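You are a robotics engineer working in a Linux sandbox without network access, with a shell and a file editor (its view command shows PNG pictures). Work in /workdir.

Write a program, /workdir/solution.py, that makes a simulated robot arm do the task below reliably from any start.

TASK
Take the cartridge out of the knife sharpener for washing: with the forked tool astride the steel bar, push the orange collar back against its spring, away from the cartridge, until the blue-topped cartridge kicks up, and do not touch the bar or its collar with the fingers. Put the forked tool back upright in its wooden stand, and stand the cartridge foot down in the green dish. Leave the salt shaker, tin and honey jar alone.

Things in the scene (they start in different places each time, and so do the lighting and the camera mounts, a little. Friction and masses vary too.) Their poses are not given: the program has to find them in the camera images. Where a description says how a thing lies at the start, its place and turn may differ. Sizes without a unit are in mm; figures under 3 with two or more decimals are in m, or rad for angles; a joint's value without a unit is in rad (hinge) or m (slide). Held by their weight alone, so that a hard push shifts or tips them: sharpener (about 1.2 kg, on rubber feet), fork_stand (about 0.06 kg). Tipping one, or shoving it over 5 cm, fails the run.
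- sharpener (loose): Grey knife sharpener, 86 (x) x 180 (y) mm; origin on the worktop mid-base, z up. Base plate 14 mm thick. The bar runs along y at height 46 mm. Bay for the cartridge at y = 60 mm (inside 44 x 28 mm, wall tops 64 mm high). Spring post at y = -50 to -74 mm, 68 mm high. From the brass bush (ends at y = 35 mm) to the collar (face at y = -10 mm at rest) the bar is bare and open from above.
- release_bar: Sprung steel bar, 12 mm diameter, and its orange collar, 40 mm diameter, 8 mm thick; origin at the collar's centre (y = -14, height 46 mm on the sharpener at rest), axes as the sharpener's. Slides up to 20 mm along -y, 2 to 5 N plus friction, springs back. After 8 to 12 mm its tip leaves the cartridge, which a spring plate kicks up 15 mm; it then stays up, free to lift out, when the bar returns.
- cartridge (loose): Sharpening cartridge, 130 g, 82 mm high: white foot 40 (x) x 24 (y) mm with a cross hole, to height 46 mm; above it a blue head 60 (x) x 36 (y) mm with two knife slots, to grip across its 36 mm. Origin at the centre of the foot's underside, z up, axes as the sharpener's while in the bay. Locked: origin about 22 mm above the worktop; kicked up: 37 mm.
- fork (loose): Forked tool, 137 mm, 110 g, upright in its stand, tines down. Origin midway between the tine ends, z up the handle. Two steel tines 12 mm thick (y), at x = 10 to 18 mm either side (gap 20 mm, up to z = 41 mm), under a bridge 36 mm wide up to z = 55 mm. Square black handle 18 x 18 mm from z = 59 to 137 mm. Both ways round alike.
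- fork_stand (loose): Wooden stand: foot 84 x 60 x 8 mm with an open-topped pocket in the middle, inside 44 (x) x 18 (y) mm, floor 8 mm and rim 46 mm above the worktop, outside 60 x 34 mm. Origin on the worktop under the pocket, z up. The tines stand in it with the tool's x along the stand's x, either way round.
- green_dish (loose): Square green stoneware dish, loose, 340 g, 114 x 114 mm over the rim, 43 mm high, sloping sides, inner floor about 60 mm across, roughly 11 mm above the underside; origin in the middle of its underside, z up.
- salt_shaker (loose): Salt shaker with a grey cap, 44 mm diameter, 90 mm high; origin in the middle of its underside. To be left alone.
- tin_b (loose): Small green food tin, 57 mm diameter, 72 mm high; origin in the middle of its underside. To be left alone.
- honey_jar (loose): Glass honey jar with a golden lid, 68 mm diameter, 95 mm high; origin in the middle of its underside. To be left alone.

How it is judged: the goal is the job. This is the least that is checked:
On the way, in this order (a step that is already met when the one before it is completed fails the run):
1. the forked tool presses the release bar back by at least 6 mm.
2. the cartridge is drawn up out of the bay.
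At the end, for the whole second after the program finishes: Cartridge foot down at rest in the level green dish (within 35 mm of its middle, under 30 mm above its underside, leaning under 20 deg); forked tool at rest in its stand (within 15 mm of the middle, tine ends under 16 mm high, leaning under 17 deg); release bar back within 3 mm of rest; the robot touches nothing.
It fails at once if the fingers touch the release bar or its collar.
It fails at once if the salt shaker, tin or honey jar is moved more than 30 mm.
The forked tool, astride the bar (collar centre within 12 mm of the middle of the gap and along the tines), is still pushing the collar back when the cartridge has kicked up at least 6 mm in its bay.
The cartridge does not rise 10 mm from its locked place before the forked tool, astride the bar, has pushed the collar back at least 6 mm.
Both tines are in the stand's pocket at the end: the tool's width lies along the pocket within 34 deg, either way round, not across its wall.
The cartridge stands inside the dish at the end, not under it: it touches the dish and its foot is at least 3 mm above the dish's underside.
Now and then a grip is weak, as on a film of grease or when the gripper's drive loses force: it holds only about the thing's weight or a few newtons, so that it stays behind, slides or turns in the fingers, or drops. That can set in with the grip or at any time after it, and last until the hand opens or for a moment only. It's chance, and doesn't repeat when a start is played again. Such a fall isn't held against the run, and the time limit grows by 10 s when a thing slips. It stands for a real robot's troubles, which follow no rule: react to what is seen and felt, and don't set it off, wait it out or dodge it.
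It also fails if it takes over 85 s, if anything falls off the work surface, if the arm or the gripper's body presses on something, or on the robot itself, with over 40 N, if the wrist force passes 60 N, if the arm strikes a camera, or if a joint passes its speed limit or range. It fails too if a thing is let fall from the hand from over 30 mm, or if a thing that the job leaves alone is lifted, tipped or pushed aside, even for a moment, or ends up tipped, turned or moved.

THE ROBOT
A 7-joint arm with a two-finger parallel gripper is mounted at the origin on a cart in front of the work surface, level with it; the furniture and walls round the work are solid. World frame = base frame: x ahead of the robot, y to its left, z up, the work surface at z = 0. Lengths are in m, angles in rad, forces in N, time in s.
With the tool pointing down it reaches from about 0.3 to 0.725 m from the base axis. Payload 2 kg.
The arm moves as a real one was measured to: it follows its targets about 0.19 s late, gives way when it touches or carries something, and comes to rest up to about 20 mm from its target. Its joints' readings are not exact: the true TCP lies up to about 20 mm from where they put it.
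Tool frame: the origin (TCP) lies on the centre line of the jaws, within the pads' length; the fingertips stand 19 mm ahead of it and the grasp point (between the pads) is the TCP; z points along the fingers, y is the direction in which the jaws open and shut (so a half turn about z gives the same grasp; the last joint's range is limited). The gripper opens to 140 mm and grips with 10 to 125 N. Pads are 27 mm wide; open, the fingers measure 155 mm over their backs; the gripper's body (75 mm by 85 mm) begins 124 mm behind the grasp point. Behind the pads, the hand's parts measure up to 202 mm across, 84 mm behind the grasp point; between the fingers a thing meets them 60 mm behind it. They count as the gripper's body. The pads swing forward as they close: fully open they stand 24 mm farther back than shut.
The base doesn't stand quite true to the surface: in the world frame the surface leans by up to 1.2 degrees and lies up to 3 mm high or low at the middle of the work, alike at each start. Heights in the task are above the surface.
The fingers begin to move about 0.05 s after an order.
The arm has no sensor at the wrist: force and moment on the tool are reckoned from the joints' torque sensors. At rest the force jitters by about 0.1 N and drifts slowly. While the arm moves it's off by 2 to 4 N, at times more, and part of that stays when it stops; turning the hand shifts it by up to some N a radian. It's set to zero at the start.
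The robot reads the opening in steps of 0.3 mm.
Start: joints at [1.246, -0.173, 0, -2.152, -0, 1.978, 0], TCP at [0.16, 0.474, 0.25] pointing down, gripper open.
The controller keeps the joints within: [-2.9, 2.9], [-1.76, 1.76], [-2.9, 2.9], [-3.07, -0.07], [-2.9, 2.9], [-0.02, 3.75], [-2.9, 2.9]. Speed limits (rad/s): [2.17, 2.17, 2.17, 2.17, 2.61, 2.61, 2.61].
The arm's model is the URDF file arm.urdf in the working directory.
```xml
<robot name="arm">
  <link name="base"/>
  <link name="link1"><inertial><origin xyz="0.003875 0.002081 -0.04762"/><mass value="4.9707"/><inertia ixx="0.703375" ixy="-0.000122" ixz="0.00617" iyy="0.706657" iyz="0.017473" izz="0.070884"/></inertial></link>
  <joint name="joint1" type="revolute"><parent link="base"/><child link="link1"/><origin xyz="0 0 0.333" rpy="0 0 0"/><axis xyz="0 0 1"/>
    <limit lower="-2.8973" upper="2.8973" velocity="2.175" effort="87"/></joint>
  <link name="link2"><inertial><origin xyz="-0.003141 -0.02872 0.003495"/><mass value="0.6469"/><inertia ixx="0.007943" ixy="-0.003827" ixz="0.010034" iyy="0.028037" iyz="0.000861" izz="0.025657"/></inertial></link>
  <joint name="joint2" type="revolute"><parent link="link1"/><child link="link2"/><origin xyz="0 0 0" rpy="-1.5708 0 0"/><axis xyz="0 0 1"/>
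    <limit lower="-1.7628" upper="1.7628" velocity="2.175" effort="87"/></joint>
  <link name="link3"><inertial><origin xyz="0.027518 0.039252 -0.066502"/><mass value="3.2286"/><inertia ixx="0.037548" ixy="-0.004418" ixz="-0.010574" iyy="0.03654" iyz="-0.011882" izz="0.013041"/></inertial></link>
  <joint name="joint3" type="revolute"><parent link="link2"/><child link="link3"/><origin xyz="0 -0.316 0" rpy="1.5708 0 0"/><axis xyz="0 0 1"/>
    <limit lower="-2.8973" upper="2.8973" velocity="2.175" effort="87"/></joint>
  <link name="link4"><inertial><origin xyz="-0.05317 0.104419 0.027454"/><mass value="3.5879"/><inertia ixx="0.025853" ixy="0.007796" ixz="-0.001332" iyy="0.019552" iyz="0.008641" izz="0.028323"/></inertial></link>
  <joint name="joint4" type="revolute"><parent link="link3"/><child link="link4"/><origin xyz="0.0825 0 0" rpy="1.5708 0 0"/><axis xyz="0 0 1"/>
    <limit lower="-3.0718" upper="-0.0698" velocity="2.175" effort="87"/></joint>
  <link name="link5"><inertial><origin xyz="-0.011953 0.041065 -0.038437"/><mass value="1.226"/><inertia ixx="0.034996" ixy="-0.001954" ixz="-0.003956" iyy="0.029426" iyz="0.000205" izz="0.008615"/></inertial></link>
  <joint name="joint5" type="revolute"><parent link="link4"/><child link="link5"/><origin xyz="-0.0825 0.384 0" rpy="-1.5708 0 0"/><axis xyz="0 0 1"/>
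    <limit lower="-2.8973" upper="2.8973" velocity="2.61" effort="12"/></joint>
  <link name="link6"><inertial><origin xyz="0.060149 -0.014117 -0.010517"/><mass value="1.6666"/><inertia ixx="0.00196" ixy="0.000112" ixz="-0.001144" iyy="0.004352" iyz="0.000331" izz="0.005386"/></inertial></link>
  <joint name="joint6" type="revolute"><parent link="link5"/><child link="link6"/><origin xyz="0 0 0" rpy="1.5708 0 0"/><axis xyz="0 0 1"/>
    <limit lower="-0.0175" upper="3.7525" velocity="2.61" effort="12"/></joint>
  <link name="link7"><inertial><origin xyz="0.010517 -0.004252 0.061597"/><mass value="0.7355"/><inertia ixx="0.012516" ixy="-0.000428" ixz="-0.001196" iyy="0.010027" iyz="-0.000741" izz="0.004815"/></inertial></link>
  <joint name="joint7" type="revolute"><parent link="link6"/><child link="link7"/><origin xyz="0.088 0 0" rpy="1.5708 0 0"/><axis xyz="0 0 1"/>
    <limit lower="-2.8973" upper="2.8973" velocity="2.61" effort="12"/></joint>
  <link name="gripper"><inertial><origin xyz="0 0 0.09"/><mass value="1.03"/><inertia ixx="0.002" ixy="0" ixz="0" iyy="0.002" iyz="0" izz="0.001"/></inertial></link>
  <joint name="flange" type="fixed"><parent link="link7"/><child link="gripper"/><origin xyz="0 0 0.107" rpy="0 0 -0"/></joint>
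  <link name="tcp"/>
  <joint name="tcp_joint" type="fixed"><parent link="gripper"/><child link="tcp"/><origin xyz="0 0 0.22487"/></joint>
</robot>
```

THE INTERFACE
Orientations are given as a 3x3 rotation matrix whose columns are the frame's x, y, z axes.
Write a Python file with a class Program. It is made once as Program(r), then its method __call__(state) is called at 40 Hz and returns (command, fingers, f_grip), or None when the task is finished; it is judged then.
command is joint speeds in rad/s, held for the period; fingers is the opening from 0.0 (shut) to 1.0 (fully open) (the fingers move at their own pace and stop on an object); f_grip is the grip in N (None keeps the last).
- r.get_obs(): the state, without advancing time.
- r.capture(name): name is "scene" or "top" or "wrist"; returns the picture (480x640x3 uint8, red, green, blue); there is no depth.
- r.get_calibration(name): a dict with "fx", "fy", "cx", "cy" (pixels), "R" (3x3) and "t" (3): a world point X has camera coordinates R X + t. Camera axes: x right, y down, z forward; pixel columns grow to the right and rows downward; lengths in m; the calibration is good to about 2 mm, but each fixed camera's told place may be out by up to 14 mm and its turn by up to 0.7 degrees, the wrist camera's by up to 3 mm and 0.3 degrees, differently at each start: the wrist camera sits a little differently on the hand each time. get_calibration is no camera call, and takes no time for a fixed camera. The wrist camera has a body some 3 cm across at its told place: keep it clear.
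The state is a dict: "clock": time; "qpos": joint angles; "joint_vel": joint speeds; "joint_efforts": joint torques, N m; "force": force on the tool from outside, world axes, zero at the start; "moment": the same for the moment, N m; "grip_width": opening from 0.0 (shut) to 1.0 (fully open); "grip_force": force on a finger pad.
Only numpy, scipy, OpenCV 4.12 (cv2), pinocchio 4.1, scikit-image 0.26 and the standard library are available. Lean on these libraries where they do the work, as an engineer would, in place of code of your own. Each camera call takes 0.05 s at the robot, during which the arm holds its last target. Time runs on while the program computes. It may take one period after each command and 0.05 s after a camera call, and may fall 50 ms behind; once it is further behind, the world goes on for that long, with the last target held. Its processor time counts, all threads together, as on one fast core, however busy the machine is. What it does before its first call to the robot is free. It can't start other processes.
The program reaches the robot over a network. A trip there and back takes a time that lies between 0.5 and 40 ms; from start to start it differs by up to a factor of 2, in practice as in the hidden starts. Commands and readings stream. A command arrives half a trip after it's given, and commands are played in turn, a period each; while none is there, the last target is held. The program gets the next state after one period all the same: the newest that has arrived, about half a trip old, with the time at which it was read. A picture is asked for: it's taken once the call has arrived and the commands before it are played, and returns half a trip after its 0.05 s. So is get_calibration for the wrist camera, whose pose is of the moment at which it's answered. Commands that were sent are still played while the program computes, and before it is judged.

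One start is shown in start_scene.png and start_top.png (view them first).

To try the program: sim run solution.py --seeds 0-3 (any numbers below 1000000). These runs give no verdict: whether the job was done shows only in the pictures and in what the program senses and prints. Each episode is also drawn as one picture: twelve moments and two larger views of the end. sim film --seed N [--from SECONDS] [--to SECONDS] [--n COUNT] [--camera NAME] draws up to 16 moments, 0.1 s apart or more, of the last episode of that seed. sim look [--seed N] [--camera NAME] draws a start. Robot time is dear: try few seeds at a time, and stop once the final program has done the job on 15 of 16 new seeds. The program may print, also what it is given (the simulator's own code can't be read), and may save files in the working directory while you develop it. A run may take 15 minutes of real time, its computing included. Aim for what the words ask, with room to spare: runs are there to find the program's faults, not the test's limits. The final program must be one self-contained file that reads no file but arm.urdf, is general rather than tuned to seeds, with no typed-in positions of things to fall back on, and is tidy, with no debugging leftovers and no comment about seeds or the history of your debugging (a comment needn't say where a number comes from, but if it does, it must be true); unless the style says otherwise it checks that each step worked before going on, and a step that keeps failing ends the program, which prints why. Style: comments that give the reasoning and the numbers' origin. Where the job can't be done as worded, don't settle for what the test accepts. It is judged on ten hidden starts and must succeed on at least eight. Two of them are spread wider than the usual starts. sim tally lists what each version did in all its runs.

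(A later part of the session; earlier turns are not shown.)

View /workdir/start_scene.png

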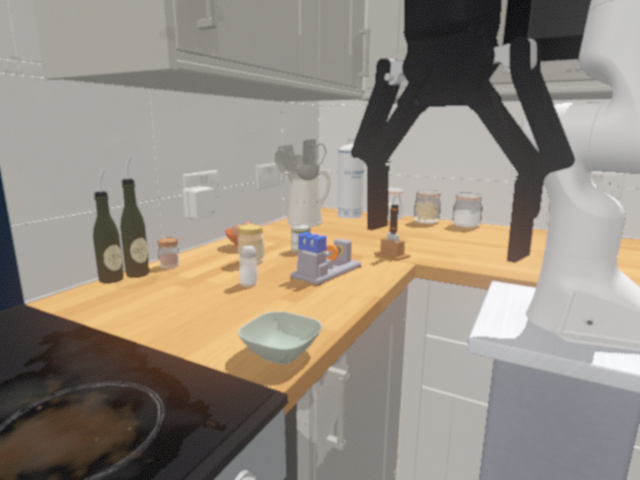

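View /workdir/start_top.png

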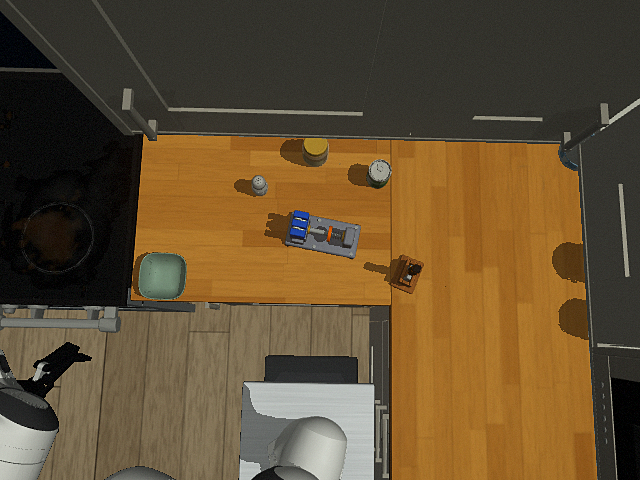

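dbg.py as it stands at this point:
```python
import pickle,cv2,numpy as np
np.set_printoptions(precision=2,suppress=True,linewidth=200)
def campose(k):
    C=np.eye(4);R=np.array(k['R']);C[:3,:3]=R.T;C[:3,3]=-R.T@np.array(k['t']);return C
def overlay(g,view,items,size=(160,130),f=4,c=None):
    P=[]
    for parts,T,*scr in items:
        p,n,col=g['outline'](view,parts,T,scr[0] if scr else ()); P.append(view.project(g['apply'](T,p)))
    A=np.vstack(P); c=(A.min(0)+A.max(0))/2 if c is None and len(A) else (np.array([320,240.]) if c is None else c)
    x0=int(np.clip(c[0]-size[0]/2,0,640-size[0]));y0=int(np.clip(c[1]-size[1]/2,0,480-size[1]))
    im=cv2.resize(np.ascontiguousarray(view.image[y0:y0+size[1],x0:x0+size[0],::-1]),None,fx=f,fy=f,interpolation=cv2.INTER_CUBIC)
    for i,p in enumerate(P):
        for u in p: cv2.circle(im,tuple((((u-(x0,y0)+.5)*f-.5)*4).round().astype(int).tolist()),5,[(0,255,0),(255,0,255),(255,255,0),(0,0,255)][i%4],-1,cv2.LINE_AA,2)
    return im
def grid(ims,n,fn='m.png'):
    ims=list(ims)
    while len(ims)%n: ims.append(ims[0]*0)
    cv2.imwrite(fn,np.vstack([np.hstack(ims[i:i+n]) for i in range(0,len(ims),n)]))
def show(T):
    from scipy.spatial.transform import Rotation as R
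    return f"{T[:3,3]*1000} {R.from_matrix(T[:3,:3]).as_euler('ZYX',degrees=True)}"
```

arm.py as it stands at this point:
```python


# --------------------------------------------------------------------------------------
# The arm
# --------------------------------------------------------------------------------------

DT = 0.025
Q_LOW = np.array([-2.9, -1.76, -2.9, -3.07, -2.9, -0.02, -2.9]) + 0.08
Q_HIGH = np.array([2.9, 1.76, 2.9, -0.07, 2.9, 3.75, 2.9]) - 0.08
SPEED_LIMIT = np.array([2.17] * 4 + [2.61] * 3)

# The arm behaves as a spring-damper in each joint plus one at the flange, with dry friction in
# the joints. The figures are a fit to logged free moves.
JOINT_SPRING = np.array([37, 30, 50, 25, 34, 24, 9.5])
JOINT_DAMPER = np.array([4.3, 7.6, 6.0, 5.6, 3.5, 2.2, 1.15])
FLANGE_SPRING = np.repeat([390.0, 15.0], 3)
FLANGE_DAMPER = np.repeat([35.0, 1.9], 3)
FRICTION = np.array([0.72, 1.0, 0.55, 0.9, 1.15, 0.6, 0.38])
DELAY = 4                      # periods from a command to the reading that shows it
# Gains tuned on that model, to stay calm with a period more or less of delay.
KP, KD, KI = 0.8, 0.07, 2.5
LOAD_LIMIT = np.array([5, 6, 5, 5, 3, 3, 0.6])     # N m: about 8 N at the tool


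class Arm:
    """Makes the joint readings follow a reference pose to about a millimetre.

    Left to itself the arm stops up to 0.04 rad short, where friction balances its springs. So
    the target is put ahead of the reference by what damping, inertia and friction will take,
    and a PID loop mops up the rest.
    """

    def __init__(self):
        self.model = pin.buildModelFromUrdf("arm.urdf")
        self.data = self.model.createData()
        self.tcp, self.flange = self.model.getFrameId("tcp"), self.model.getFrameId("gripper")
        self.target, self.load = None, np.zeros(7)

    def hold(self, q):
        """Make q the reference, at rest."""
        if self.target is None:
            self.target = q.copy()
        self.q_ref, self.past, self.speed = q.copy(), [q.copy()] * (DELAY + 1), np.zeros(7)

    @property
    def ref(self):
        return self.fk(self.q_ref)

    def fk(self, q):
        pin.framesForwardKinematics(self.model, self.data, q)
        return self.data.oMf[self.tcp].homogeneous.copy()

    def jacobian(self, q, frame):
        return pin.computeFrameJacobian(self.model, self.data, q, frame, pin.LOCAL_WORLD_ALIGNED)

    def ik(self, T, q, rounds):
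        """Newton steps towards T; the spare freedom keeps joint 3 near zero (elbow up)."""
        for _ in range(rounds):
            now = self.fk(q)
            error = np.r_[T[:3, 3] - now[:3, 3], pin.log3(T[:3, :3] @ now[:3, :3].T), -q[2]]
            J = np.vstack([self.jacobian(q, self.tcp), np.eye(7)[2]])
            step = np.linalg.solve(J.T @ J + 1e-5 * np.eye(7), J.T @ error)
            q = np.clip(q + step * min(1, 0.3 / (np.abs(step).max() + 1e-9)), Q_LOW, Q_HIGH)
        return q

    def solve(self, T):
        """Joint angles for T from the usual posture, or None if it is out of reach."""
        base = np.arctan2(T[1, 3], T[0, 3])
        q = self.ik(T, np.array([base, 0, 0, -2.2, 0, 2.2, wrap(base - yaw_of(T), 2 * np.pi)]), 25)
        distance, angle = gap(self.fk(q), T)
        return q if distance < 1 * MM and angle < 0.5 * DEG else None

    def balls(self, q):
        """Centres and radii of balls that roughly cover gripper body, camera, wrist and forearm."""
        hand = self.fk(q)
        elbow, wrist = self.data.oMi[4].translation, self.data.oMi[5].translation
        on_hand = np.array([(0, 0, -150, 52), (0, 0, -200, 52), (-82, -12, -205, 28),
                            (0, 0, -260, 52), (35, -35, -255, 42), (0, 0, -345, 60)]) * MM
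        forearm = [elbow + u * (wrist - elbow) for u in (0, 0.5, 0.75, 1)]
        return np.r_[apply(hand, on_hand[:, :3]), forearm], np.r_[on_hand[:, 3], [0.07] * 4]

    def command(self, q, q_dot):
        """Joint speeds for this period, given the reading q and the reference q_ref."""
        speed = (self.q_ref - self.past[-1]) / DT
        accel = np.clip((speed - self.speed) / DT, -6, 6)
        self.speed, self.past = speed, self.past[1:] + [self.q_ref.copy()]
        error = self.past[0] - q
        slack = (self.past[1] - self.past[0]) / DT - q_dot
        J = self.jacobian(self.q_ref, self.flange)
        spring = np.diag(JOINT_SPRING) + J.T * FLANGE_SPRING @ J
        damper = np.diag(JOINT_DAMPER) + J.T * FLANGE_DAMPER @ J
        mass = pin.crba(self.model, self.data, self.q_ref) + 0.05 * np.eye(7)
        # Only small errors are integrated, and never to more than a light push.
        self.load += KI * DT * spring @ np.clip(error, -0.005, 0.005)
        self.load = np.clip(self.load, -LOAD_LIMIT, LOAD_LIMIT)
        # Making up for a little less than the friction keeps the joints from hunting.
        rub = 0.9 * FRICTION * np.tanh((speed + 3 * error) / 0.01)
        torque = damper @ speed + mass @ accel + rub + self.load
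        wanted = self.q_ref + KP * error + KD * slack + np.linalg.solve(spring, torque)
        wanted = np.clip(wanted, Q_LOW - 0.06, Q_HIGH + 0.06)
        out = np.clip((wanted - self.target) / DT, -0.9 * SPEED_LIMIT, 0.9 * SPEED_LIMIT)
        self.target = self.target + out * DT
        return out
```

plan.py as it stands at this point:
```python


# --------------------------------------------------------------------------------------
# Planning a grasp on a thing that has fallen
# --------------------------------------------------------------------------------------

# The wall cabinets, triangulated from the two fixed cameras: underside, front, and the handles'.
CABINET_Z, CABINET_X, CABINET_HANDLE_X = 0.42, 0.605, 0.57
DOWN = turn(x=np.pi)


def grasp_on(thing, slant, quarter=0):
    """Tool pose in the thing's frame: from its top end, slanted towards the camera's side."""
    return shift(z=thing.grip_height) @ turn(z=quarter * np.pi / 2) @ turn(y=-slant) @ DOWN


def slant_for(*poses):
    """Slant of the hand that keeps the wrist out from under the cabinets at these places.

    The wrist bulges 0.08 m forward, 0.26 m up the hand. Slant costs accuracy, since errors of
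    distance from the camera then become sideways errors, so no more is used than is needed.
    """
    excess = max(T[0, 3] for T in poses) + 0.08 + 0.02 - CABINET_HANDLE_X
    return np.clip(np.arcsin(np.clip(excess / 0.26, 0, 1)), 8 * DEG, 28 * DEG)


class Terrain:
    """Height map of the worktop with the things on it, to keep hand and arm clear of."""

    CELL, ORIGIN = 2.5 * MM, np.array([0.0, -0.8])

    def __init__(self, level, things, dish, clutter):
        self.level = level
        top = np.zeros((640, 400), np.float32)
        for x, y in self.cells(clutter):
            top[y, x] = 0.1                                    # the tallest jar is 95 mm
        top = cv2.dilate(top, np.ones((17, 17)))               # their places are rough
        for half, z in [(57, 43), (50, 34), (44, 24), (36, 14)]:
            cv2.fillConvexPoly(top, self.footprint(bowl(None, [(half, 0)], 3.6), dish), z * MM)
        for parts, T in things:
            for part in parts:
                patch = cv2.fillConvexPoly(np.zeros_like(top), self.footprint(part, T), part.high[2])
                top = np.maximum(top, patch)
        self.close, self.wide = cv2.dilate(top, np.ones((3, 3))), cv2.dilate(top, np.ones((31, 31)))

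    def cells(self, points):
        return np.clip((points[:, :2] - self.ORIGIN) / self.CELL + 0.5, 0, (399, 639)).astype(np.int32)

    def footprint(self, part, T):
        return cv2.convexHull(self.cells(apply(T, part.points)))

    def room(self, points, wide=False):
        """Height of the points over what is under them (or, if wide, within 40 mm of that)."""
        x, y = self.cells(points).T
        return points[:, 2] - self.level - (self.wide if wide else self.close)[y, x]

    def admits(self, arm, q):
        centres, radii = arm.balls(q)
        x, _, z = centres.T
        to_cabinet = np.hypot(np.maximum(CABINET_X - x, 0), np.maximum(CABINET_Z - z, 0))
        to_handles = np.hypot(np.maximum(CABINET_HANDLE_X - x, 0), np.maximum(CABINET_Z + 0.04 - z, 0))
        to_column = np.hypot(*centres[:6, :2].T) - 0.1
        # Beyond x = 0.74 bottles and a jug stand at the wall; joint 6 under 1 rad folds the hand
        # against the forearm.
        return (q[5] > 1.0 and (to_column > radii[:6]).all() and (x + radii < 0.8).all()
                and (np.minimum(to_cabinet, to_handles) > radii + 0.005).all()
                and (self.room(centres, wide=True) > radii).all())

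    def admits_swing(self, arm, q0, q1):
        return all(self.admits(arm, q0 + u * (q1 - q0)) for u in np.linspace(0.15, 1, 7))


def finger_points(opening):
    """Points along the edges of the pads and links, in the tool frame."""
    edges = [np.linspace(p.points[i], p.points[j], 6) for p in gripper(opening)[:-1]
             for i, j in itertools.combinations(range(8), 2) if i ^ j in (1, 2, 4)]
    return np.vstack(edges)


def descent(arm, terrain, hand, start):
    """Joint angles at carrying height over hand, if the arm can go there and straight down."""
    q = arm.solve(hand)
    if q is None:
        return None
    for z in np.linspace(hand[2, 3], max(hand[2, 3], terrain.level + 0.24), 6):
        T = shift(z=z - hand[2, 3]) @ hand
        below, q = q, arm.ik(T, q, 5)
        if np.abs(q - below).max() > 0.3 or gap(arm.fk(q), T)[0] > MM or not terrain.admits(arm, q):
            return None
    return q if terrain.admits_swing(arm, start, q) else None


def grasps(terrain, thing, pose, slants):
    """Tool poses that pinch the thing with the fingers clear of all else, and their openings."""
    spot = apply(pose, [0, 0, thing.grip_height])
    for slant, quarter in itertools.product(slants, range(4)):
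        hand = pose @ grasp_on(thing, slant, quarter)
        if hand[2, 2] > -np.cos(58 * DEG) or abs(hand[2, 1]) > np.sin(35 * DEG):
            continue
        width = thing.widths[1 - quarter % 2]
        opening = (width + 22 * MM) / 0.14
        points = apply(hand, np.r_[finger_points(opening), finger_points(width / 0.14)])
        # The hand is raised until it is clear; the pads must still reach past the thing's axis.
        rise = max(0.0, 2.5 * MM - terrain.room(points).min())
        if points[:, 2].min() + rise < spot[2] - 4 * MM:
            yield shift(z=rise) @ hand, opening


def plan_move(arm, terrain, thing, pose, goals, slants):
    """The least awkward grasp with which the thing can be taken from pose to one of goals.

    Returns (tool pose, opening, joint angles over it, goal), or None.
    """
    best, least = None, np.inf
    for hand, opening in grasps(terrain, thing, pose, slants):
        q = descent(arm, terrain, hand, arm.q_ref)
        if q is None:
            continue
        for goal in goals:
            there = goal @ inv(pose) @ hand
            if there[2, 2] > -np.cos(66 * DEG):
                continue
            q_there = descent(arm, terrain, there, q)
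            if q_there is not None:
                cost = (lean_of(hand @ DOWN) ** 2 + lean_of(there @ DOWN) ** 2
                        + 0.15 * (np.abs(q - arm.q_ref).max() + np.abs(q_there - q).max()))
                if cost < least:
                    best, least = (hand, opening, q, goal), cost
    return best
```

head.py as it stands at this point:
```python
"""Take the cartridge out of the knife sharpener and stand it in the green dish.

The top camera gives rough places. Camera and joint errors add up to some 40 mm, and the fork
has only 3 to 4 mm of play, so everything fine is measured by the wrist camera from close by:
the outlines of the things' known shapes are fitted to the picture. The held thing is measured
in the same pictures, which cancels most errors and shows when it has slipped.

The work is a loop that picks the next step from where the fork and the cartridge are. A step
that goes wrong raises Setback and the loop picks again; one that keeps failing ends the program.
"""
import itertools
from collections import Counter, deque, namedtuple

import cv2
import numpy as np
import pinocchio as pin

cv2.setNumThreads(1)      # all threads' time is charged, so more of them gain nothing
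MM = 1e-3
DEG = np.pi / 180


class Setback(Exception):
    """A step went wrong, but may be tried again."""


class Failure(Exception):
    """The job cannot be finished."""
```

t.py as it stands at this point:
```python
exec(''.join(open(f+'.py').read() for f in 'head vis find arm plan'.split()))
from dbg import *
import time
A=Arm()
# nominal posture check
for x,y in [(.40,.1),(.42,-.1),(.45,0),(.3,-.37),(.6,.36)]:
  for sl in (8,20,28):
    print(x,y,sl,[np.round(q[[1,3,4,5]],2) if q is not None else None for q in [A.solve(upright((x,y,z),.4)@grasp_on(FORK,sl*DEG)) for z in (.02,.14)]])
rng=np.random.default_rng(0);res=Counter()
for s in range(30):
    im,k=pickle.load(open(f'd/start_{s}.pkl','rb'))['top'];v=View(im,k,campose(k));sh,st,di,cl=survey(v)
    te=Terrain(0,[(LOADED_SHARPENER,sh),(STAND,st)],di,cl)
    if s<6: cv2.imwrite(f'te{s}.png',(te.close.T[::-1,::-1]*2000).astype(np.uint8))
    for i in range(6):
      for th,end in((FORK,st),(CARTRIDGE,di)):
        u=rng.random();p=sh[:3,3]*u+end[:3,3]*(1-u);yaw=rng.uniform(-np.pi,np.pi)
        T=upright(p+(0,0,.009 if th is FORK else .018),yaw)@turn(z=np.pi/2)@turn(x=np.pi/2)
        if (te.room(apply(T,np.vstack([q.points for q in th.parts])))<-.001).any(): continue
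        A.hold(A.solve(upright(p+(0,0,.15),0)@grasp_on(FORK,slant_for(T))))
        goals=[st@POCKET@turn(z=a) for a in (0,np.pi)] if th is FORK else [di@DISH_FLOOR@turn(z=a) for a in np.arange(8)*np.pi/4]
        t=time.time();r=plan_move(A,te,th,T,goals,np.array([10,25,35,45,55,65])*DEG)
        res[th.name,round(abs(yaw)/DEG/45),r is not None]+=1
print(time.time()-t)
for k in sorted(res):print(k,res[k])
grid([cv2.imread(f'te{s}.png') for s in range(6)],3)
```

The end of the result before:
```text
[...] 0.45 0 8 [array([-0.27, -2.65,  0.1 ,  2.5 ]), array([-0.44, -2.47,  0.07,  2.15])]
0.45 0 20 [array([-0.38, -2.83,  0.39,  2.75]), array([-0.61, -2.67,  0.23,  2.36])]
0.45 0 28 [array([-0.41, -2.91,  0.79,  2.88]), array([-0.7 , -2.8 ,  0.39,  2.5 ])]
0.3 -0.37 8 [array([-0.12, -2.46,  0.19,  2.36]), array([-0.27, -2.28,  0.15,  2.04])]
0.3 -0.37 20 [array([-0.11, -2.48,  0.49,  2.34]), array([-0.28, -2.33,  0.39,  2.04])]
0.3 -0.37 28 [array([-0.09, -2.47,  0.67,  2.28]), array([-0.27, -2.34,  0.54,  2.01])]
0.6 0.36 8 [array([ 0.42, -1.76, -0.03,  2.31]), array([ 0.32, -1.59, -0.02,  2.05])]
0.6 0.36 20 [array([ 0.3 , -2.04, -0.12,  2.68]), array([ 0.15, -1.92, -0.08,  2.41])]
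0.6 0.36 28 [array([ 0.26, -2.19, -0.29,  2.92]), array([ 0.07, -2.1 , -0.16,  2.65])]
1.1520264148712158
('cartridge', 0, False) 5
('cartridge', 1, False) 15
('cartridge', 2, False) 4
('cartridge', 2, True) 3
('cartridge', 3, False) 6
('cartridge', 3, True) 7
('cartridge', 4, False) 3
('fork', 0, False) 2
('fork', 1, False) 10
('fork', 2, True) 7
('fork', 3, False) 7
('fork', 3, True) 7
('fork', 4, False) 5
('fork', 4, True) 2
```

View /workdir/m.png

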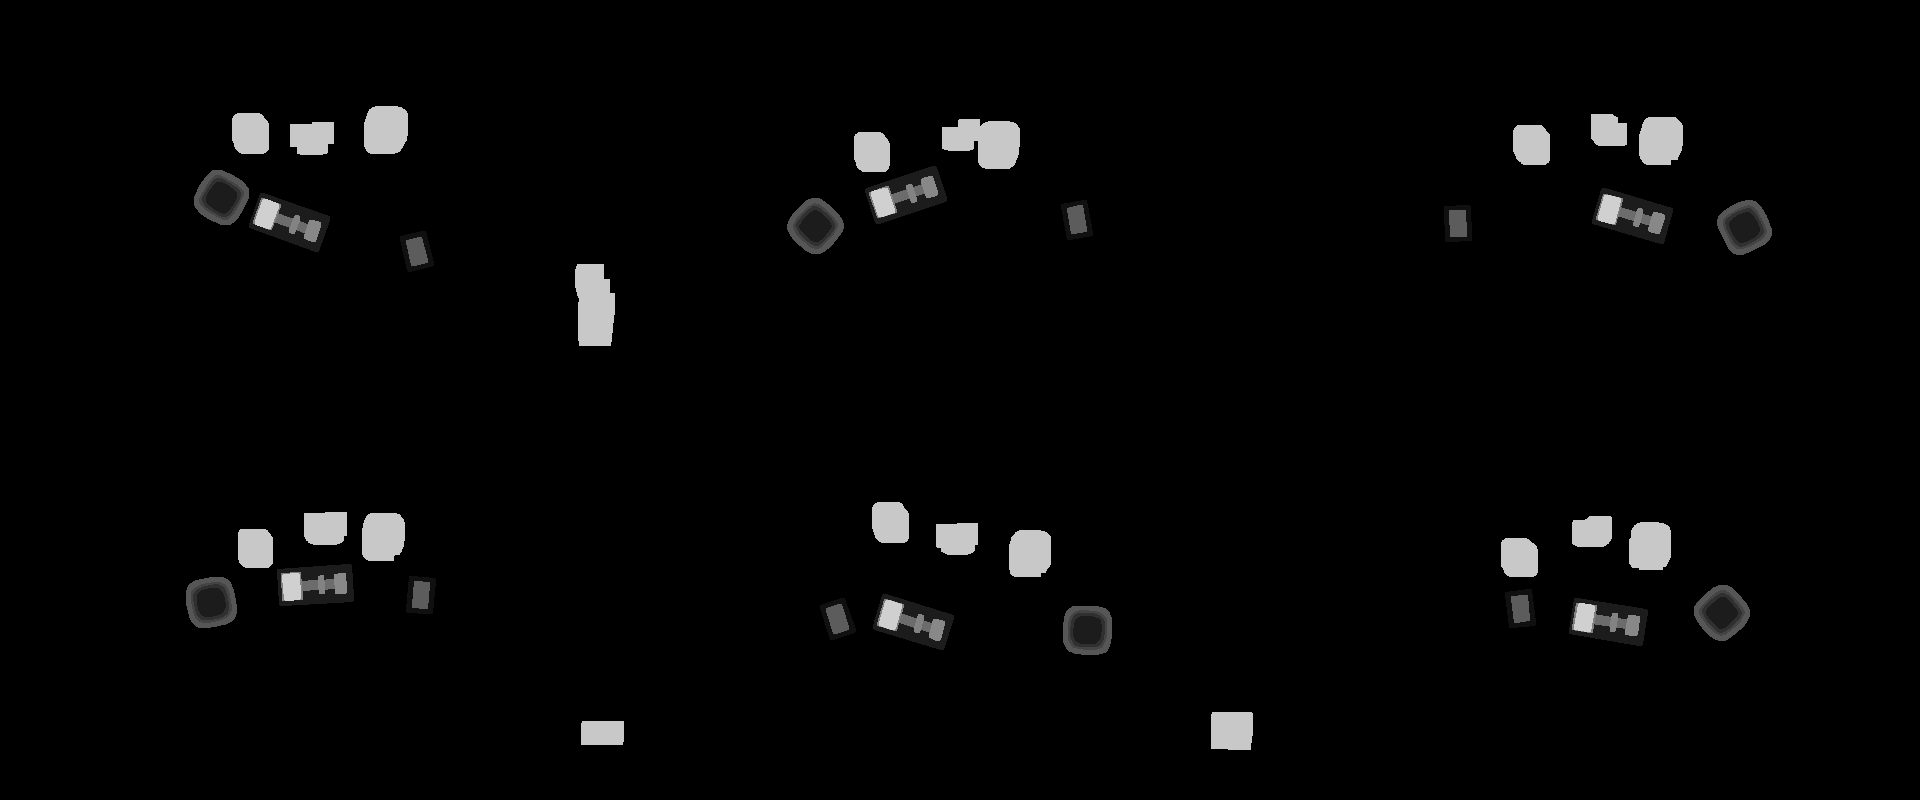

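```bash
cd /workdir; python3 - <<'E'
s=open('arm.py').read()
s=s.replace("-2.9]) + 0.08","-2.9]) + 0.06").replace("2.9]) - 0.08","2.9]) - 0.06").replace("Q_LOW - 0.06, Q_HIGH + 0.06","Q_LOW - 0.05, Q_HIGH + 0.05")
s=s.replace('''(np.abs(step).max() + 1e-9)), Q_LOW, Q_HIGH)
''','''(np.abs(step).max() + 1e-9)), Q_LOW, Q_HIGH)
            if np.abs(step).max() < 1e-3:
                break
''').replace("min(1, 0.3 /","min(1, 0.4 /")
open('arm.py','w').write(s)
s=open('plan.py').read()
a=s.index('def plan_move(')
s=s[:a]+'''def plan_move(arm, terrain, thing, pose, goals, slants):
    """The least slanted grasp with which the thing can be taken from pose to one of goals.

    Returns (tool pose, opening, joint angles over it, goal), or None.
    """
    options = []
    for i, (hand, opening) in enumerate(grasps(terrain, thing, pose, slants)):
        for goal in goals:
            there = goal @ inv(pose) @ hand
            if there[2, 2] < -np.cos(66 * DEG):
                # Other things being equal, the camera goes on the robot's side of the hand.
                cost = sum(lean_of(T @ DOWN) ** 2 + 0.08 * yaw_of(T) ** 2 for T in (hand, there))
                options.append((cost, i, hand, opening, there, goal))
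    over = {}
    for _, i, hand, opening, there, goal in sorted(options, key=lambda option: option[0]):
        if i not in over:
            over[i] = descent(arm, terrain, hand, arm.q_ref)
        if over[i] is not None and descent(arm, terrain, there, over[i]) is not None:
            return hand, opening, over[i], goal
    return None


def plan_rescue(arm, terrain, thing, pose, goals):
    """A move that stands the thing at one of goals or, failing that, lays it down handier.

    A lying thing is stood up by gripping it at about 45 degrees from its top end, which the arm
    can only do if that end points roughly sideways and nothing stands next to it.
    """
    slants = np.array([12, 24, 35, 45, 55, 65]) * DEG
    plan = plan_move(arm, terrain, thing, pose, goals, slants)
    if plan is not None:
        return plan
    across = np.array([90, 70, 110, 50, 130]) * DEG
    if not any(descent(arm, terrain, hand, arm.q_ref) is not None
               for hand, _ in grasps(terrain, thing, pose, across)):
        return None
    corners = np.vstack([p.points for p in thing.parts])
    body = np.mgrid[-4:5, -4:5, -1:15].reshape(3, -1).T * (10 * MM)
    body = body[(np.abs(body - corners.mean(0)) < np.ptp(corners, axis=0) / 2 + 20 * MM).all(1)]
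    # The places tried stay 0.1 m from the worktop's front edge and clear of the hob.
    places = sorted(itertools.product((0.45, 0.51), np.arange(-0.42, 0.37, 0.06)),
                    key=lambda place: np.linalg.norm(place - pose[:2, 3]))
    for place, heading in itertools.product(places, np.array([100, -100, 130, -130]) * DEG):
        for roll in sorted(np.arange(4) * np.pi / 2, key=lambda a: -(pose @ turn(z=-a))[2, 1])[:1]:
            flat = turn(z=heading + np.pi / 2) @ turn(x=np.pi / 2) @ turn(z=roll)
            lying = apply(flat, corners)
            flat = shift(*(place - lying[:, :2].mean(0)), terrain.level - lying[:, 2].min()) @ flat
            free = (terrain.room(apply(flat, body) * (1, 1, 0)) + terrain.level > -MM).all()
            if free and plan_move(arm, terrain, thing, flat, goals, slants) is not None:
                plan = plan_move(arm, terrain, thing, pose, [flat], across)
                if plan is not None:
                    return plan
    return None
'''
s=s.replace('''        for roll in sorted(np.arange(4) * np.pi / 2, key=lambda a: -(pose @ turn(z=-a))[2, 1])[:1]:
            flat = turn(z=heading + np.pi / 2) @ turn(x=np.pi / 2) @ turn(z=roll)
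            lying = apply(flat, corners)
            flat = shift(*(place - lying[:, :2].mean(0)), terrain.level - lying[:, 2].min()) @ flat
            free = (terrain.room(apply(flat, body) * (1, 1, 0)) + terrain.level > -MM).all()
            if free and plan_move(arm, terrain, thing, flat, goals, slants) is not None:
                plan = plan_move(arm, terrain, thing, pose, [flat], across)
                if plan is not None:
                    return plan
''','''        flat = turn(z=heading + np.pi / 2) @ turn(x=np.pi / 2) @ turn(z=roll)
        lying = apply(flat, corners)
        flat = shift(*(place - lying[:, :2].mean(0)), terrain.level - lying[:, 2].min()) @ flat
        free = (terrain.room(apply(flat, body) * (1, 1, 0)) + terrain.level > -MM).all()
        if free and plan_move(arm, terrain, thing, flat, goals, slants) is not None:
            plan = plan_move(arm, terrain, thing, pose, [flat], across)
            if plan is not None:
                return plan
''').replace('''    # The places tried''','''    roll = max(np.arange(4) * np.pi / 2, key=lambda a: (pose @ turn(z=-a))[2, 1])   # same side up
    # The places tried''')
s=s.replace('''def finger_points(opening):
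    """Points along the edges of the pads and links, in the tool frame."""
    edges = [np.linspace(p.points[i], p.points[j], 6) for p in gripper(opening)[:-1]
             for i, j in itertools.combinations(range(8), 2) if i ^ j in (1, 2, 4)]
    return np.vstack(edges)''','''@cache
def finger_points(opening):
    """Points on and in the pads and links, in the tool frame."""
    lattice = np.mgrid[0:4, 0:2, 0:8].reshape(3, -1).T / (3, 1, 7)
    return np.vstack([p.low + lattice * (p.high - p.low) for p in gripper(opening)[:-1]])''')
open('plan.py','w').write(s)
s=open('head.py').read()
s=s.replace("namedtuple\n","namedtuple\nfrom functools import cache\n");open('head.py','w').write(s)
E
cat > t.py <<'E'
exec(''.join(open(f+'.py').read() for f in 'head vis find arm plan'.split()))
from dbg import *
import time
A=Arm()
rng=np.random.default_rng(0);res=Counter();TT=[]
for s in range(30):
    im,k=pickle.load(open(f'd/start_{s}.pkl','rb'))['top'];v=View(im,k,campose(k));sh,st,di,cl=survey(v)
    sh,st,di=[shift(.018)@x for x in (sh,st,di)];cl=cl+(.018,0,0)
    for i in range(8):
      for th,end in((FORK,st),(CARTRIDGE,di)):
        te=Terrain(0,[(LOADED_SHARPENER,sh),(STAND,st)] if th is FORK else [(SHARPENER+COLLAR,sh),(LOADED_STAND,st)],di,cl)
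        u=rng.random();p=sh[:3,3]*u+end[:3,3]*(1-u);yaw=rng.uniform(-np.pi,np.pi)
        T=upright(p+(0,0,.009 if th is FORK else .018),yaw)@turn(z=np.pi/2)@turn(x=np.pi/2)
        if (te.room(apply(T,np.vstack([q.points for q in th.parts])))<-.001).any(): continue
        A.hold(A.solve(upright(p+(0,0,.15),0)@grasp_on(FORK,slant_for(T))))
        goals=[st@POCKET@turn(z=a) for a in (0,np.pi)] if th is FORK else [di@DISH_FLOOR@turn(z=a) for a in np.arange(8)*np.pi/4]
        t=time.time();r=plan_rescue(A,te,th,T,goals);TT.append(time.time()-t)
        k='none' if r is None else 'direct' if r[3][2,2]>.9 else 'relay'
        res[th.name,k]+=1
        if r is None:
            g=list(grasps(te,th,T,np.array([90,70,110,50,130])*DEG))
            print(s,th.name,p,round(yaw/DEG),len(g),sum(descent(A,te,h,A.q_ref) is not None for h,_ in g),st[:2,3],di[:2,3],round(TT[-1],2))
print(np.percentile(TT,[50,90,100]))
for k in sorted(res):print(k,res[k])
E
python3 t.py
```

```text
1 fork [ 0.5  -0.05  0.  ] -64 0 0 [ 0.47 -0.29] [0.45 0.36] 0.01
2 fork [0.46 0.22 0.  ] 62 0 0 [0.46 0.35] [ 0.45 -0.36] 0.01
2 fork [0.47 0.08 0.  ] 178 5 0 [0.46 0.35] [ 0.45 -0.36] 0.05
4 cartridge [ 0.45 -0.19  0.  ] -31 0 0 [0.47 0.3 ] [ 0.44 -0.32] 0.01
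5 fork [0.48 0.11 0.  ] -25 2 0 [0.49 0.2 ] [ 0.48 -0.31] 0.01
5 cartridge [ 0.47 -0.17  0.  ] 172 3 0 [0.49 0.2 ] [ 0.48 -0.31] 0.04
5 cartridge [ 0.48 -0.23  0.  ] 131 4 1 [0.49 0.2 ] [ 0.48 -0.31] 0.6
5 cartridge [ 0.48 -0.19  0.  ] 148 3 0 [0.49 0.2 ] [ 0.48 -0.31] 0.02
6 fork [ 0.51 -0.09  0.  ] 88 0 0 [ 0.58 -0.24] [0.44 0.27] 0.01
7 cartridge [ 0.43 -0.03  0.  ] -14 5 0 [0.58 0.34] [ 0.44 -0.37] 0.04
7 fork [0.51 0.22 0.  ] 104 5 3 [0.58 0.34] [ 0.44 -0.37] 2.2
7 cartridge [ 0.43 -0.14  0.  ] 176 5 0 [0.58 0.34] [ 0.44 -0.37] 0.06
7 cartridge [ 0.43 -0.14  0.  ] -28 5 0 [0.58 0.34] [ 0.44 -0.37] 0.03
8 cartridge [0.52 0.12 0.  ] -139 0 0 [ 0.49 -0.23] [0.47 0.29] 0.01
9 cartridge [0.49 0.19 0.  ] -153 5 0 [ 0.37 -0.35] [0.45 0.31] 0.05
9 fork [ 0.47 -0.18  0.  ] -26 5 0 [ 0.37 -0.35] [0.45 0.31] 0.05
9 fork [ 0.52 -0.09  0.  ] -79 5 0 [ 0.37 -0.35] [0.45 0.31] 0.05
10 cartridge [0.53 0.25 0.  ] 27 0 0 [ 0.36 -0.34] [0.54 0.36] 0.0
11 cartridge [0.51 0.19 0.  ] -94 5 0 [ 0.34 -0.35] [0.53 0.3 ] 0.07
11 cartridge [0.51 0.14 0.  ] -88 3 0 [ 0.34 -0.35] [0.53 0.3 ] 0.02
11 cartridge [0.51 0.12 0.  ] -26 2 0 [ 0.34 -0.35] [0.53 0.3 ] 0.01
12 fork [ 0.41 -0.22  0.  ] 158 5 0 [ 0.38 -0.28] [0.53 0.38] 0.05
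13 cartridge [ 0.55 -0.17  0.  ] -52 1 0 [0.47 0.31] [ 0.48 -0.37] 0.03
13 fork [0.53 0.12 0.  ] -98 0 0 [0.47 0.31] [ 0.48 -0.37] 0.01
13 cartridge [ 0.53 -0.21  0.  ] -9 3 0 [0.47 0.31] [ 0.48 -0.37] 0.02
14 fork [ 0.5  -0.08  0.  ] -47 0 0 [ 0.35 -0.34] [0.55 0.36] 0.01
15 cartridge [ 0.46 -0.2   0.  ] -52 0 0 [0.55 0.19] [ 0.43 -0.34] 0.01
15 fork [0.51 0.01 0.  ] 63 4 0 [0.55 0.19] [ 0.43 -0.34] 0.02
15 fork [0.51 0.04 0.  ] 40 3 0 [0.55 0.19] [ 0.43 -0.34] 0.02
15 fork [0.51 0.03 0.  ] 175 4 0 [0.55 0.19] [ 0.43 -0.34] 0.05
16 fork [0.57 0.24 0.  ] 27 0 0 [0.58 0.33] [ 0.51 -0.36] 0.0
16 cartridge [ 0.53 -0.17  0.  ] 34 0 0 [0.58 0.33] [ 0.51 -0.36] 0.0
17 cartridge [0.52 0.17 0.  ] -120 0 0 [ 0.41 -0.28] [0.48 0.36] 0.01
19 fork [0.53 0.09 0.  ] -25 1 0 [0.56 0.36] [ 0.49 -0.28] 0.01
20 fork [0.58 0.17 0.  ] -91 0 0 [0.58 0.21] [ 0.38 -0.31] 0.0
21 cartridge [ 0.52 -0.03  0.  ] -9 3 0 [0.55 0.38] [ 0.53 -0.36] 0.02
21 cartridge [ 0.52 -0.06  0.  ] -81 2 0 [0.55 0.38] [ 0.53 -0.36] 0.01
23 fork [ 0.5  -0.19  0.  ] -63 5 0 [ 0.45 -0.27] [0.51 0.26] 0.05
24 cartridge [0.5  0.08 0.  ] -105 0 0 [ 0.37 -0.3 ] [0.4  0.26] 0.01
26 fork [ 0.47 -0.2   0.  ] 18 0 0 [ 0.38 -0.34] [0.49 0.34] 0.0
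27 cartridge [0.46 0.05 0.  ] -149 0 0 [ 0.44 -0.32] [0.48 0.21] 0.01
29 cartridge [0.47 0.06 0.  ] -175 3 0 [ 0.46 -0.36] [0.48 0.32] 0.04
[0.05 0.32 2.2 ]
('cartridge', 'direct') 12
('cartridge', 'none') 23
('cartridge', 'relay') 30
('fork', 'direct') 20
('fork', 'none') 19
('fork', 'relay') 26
```

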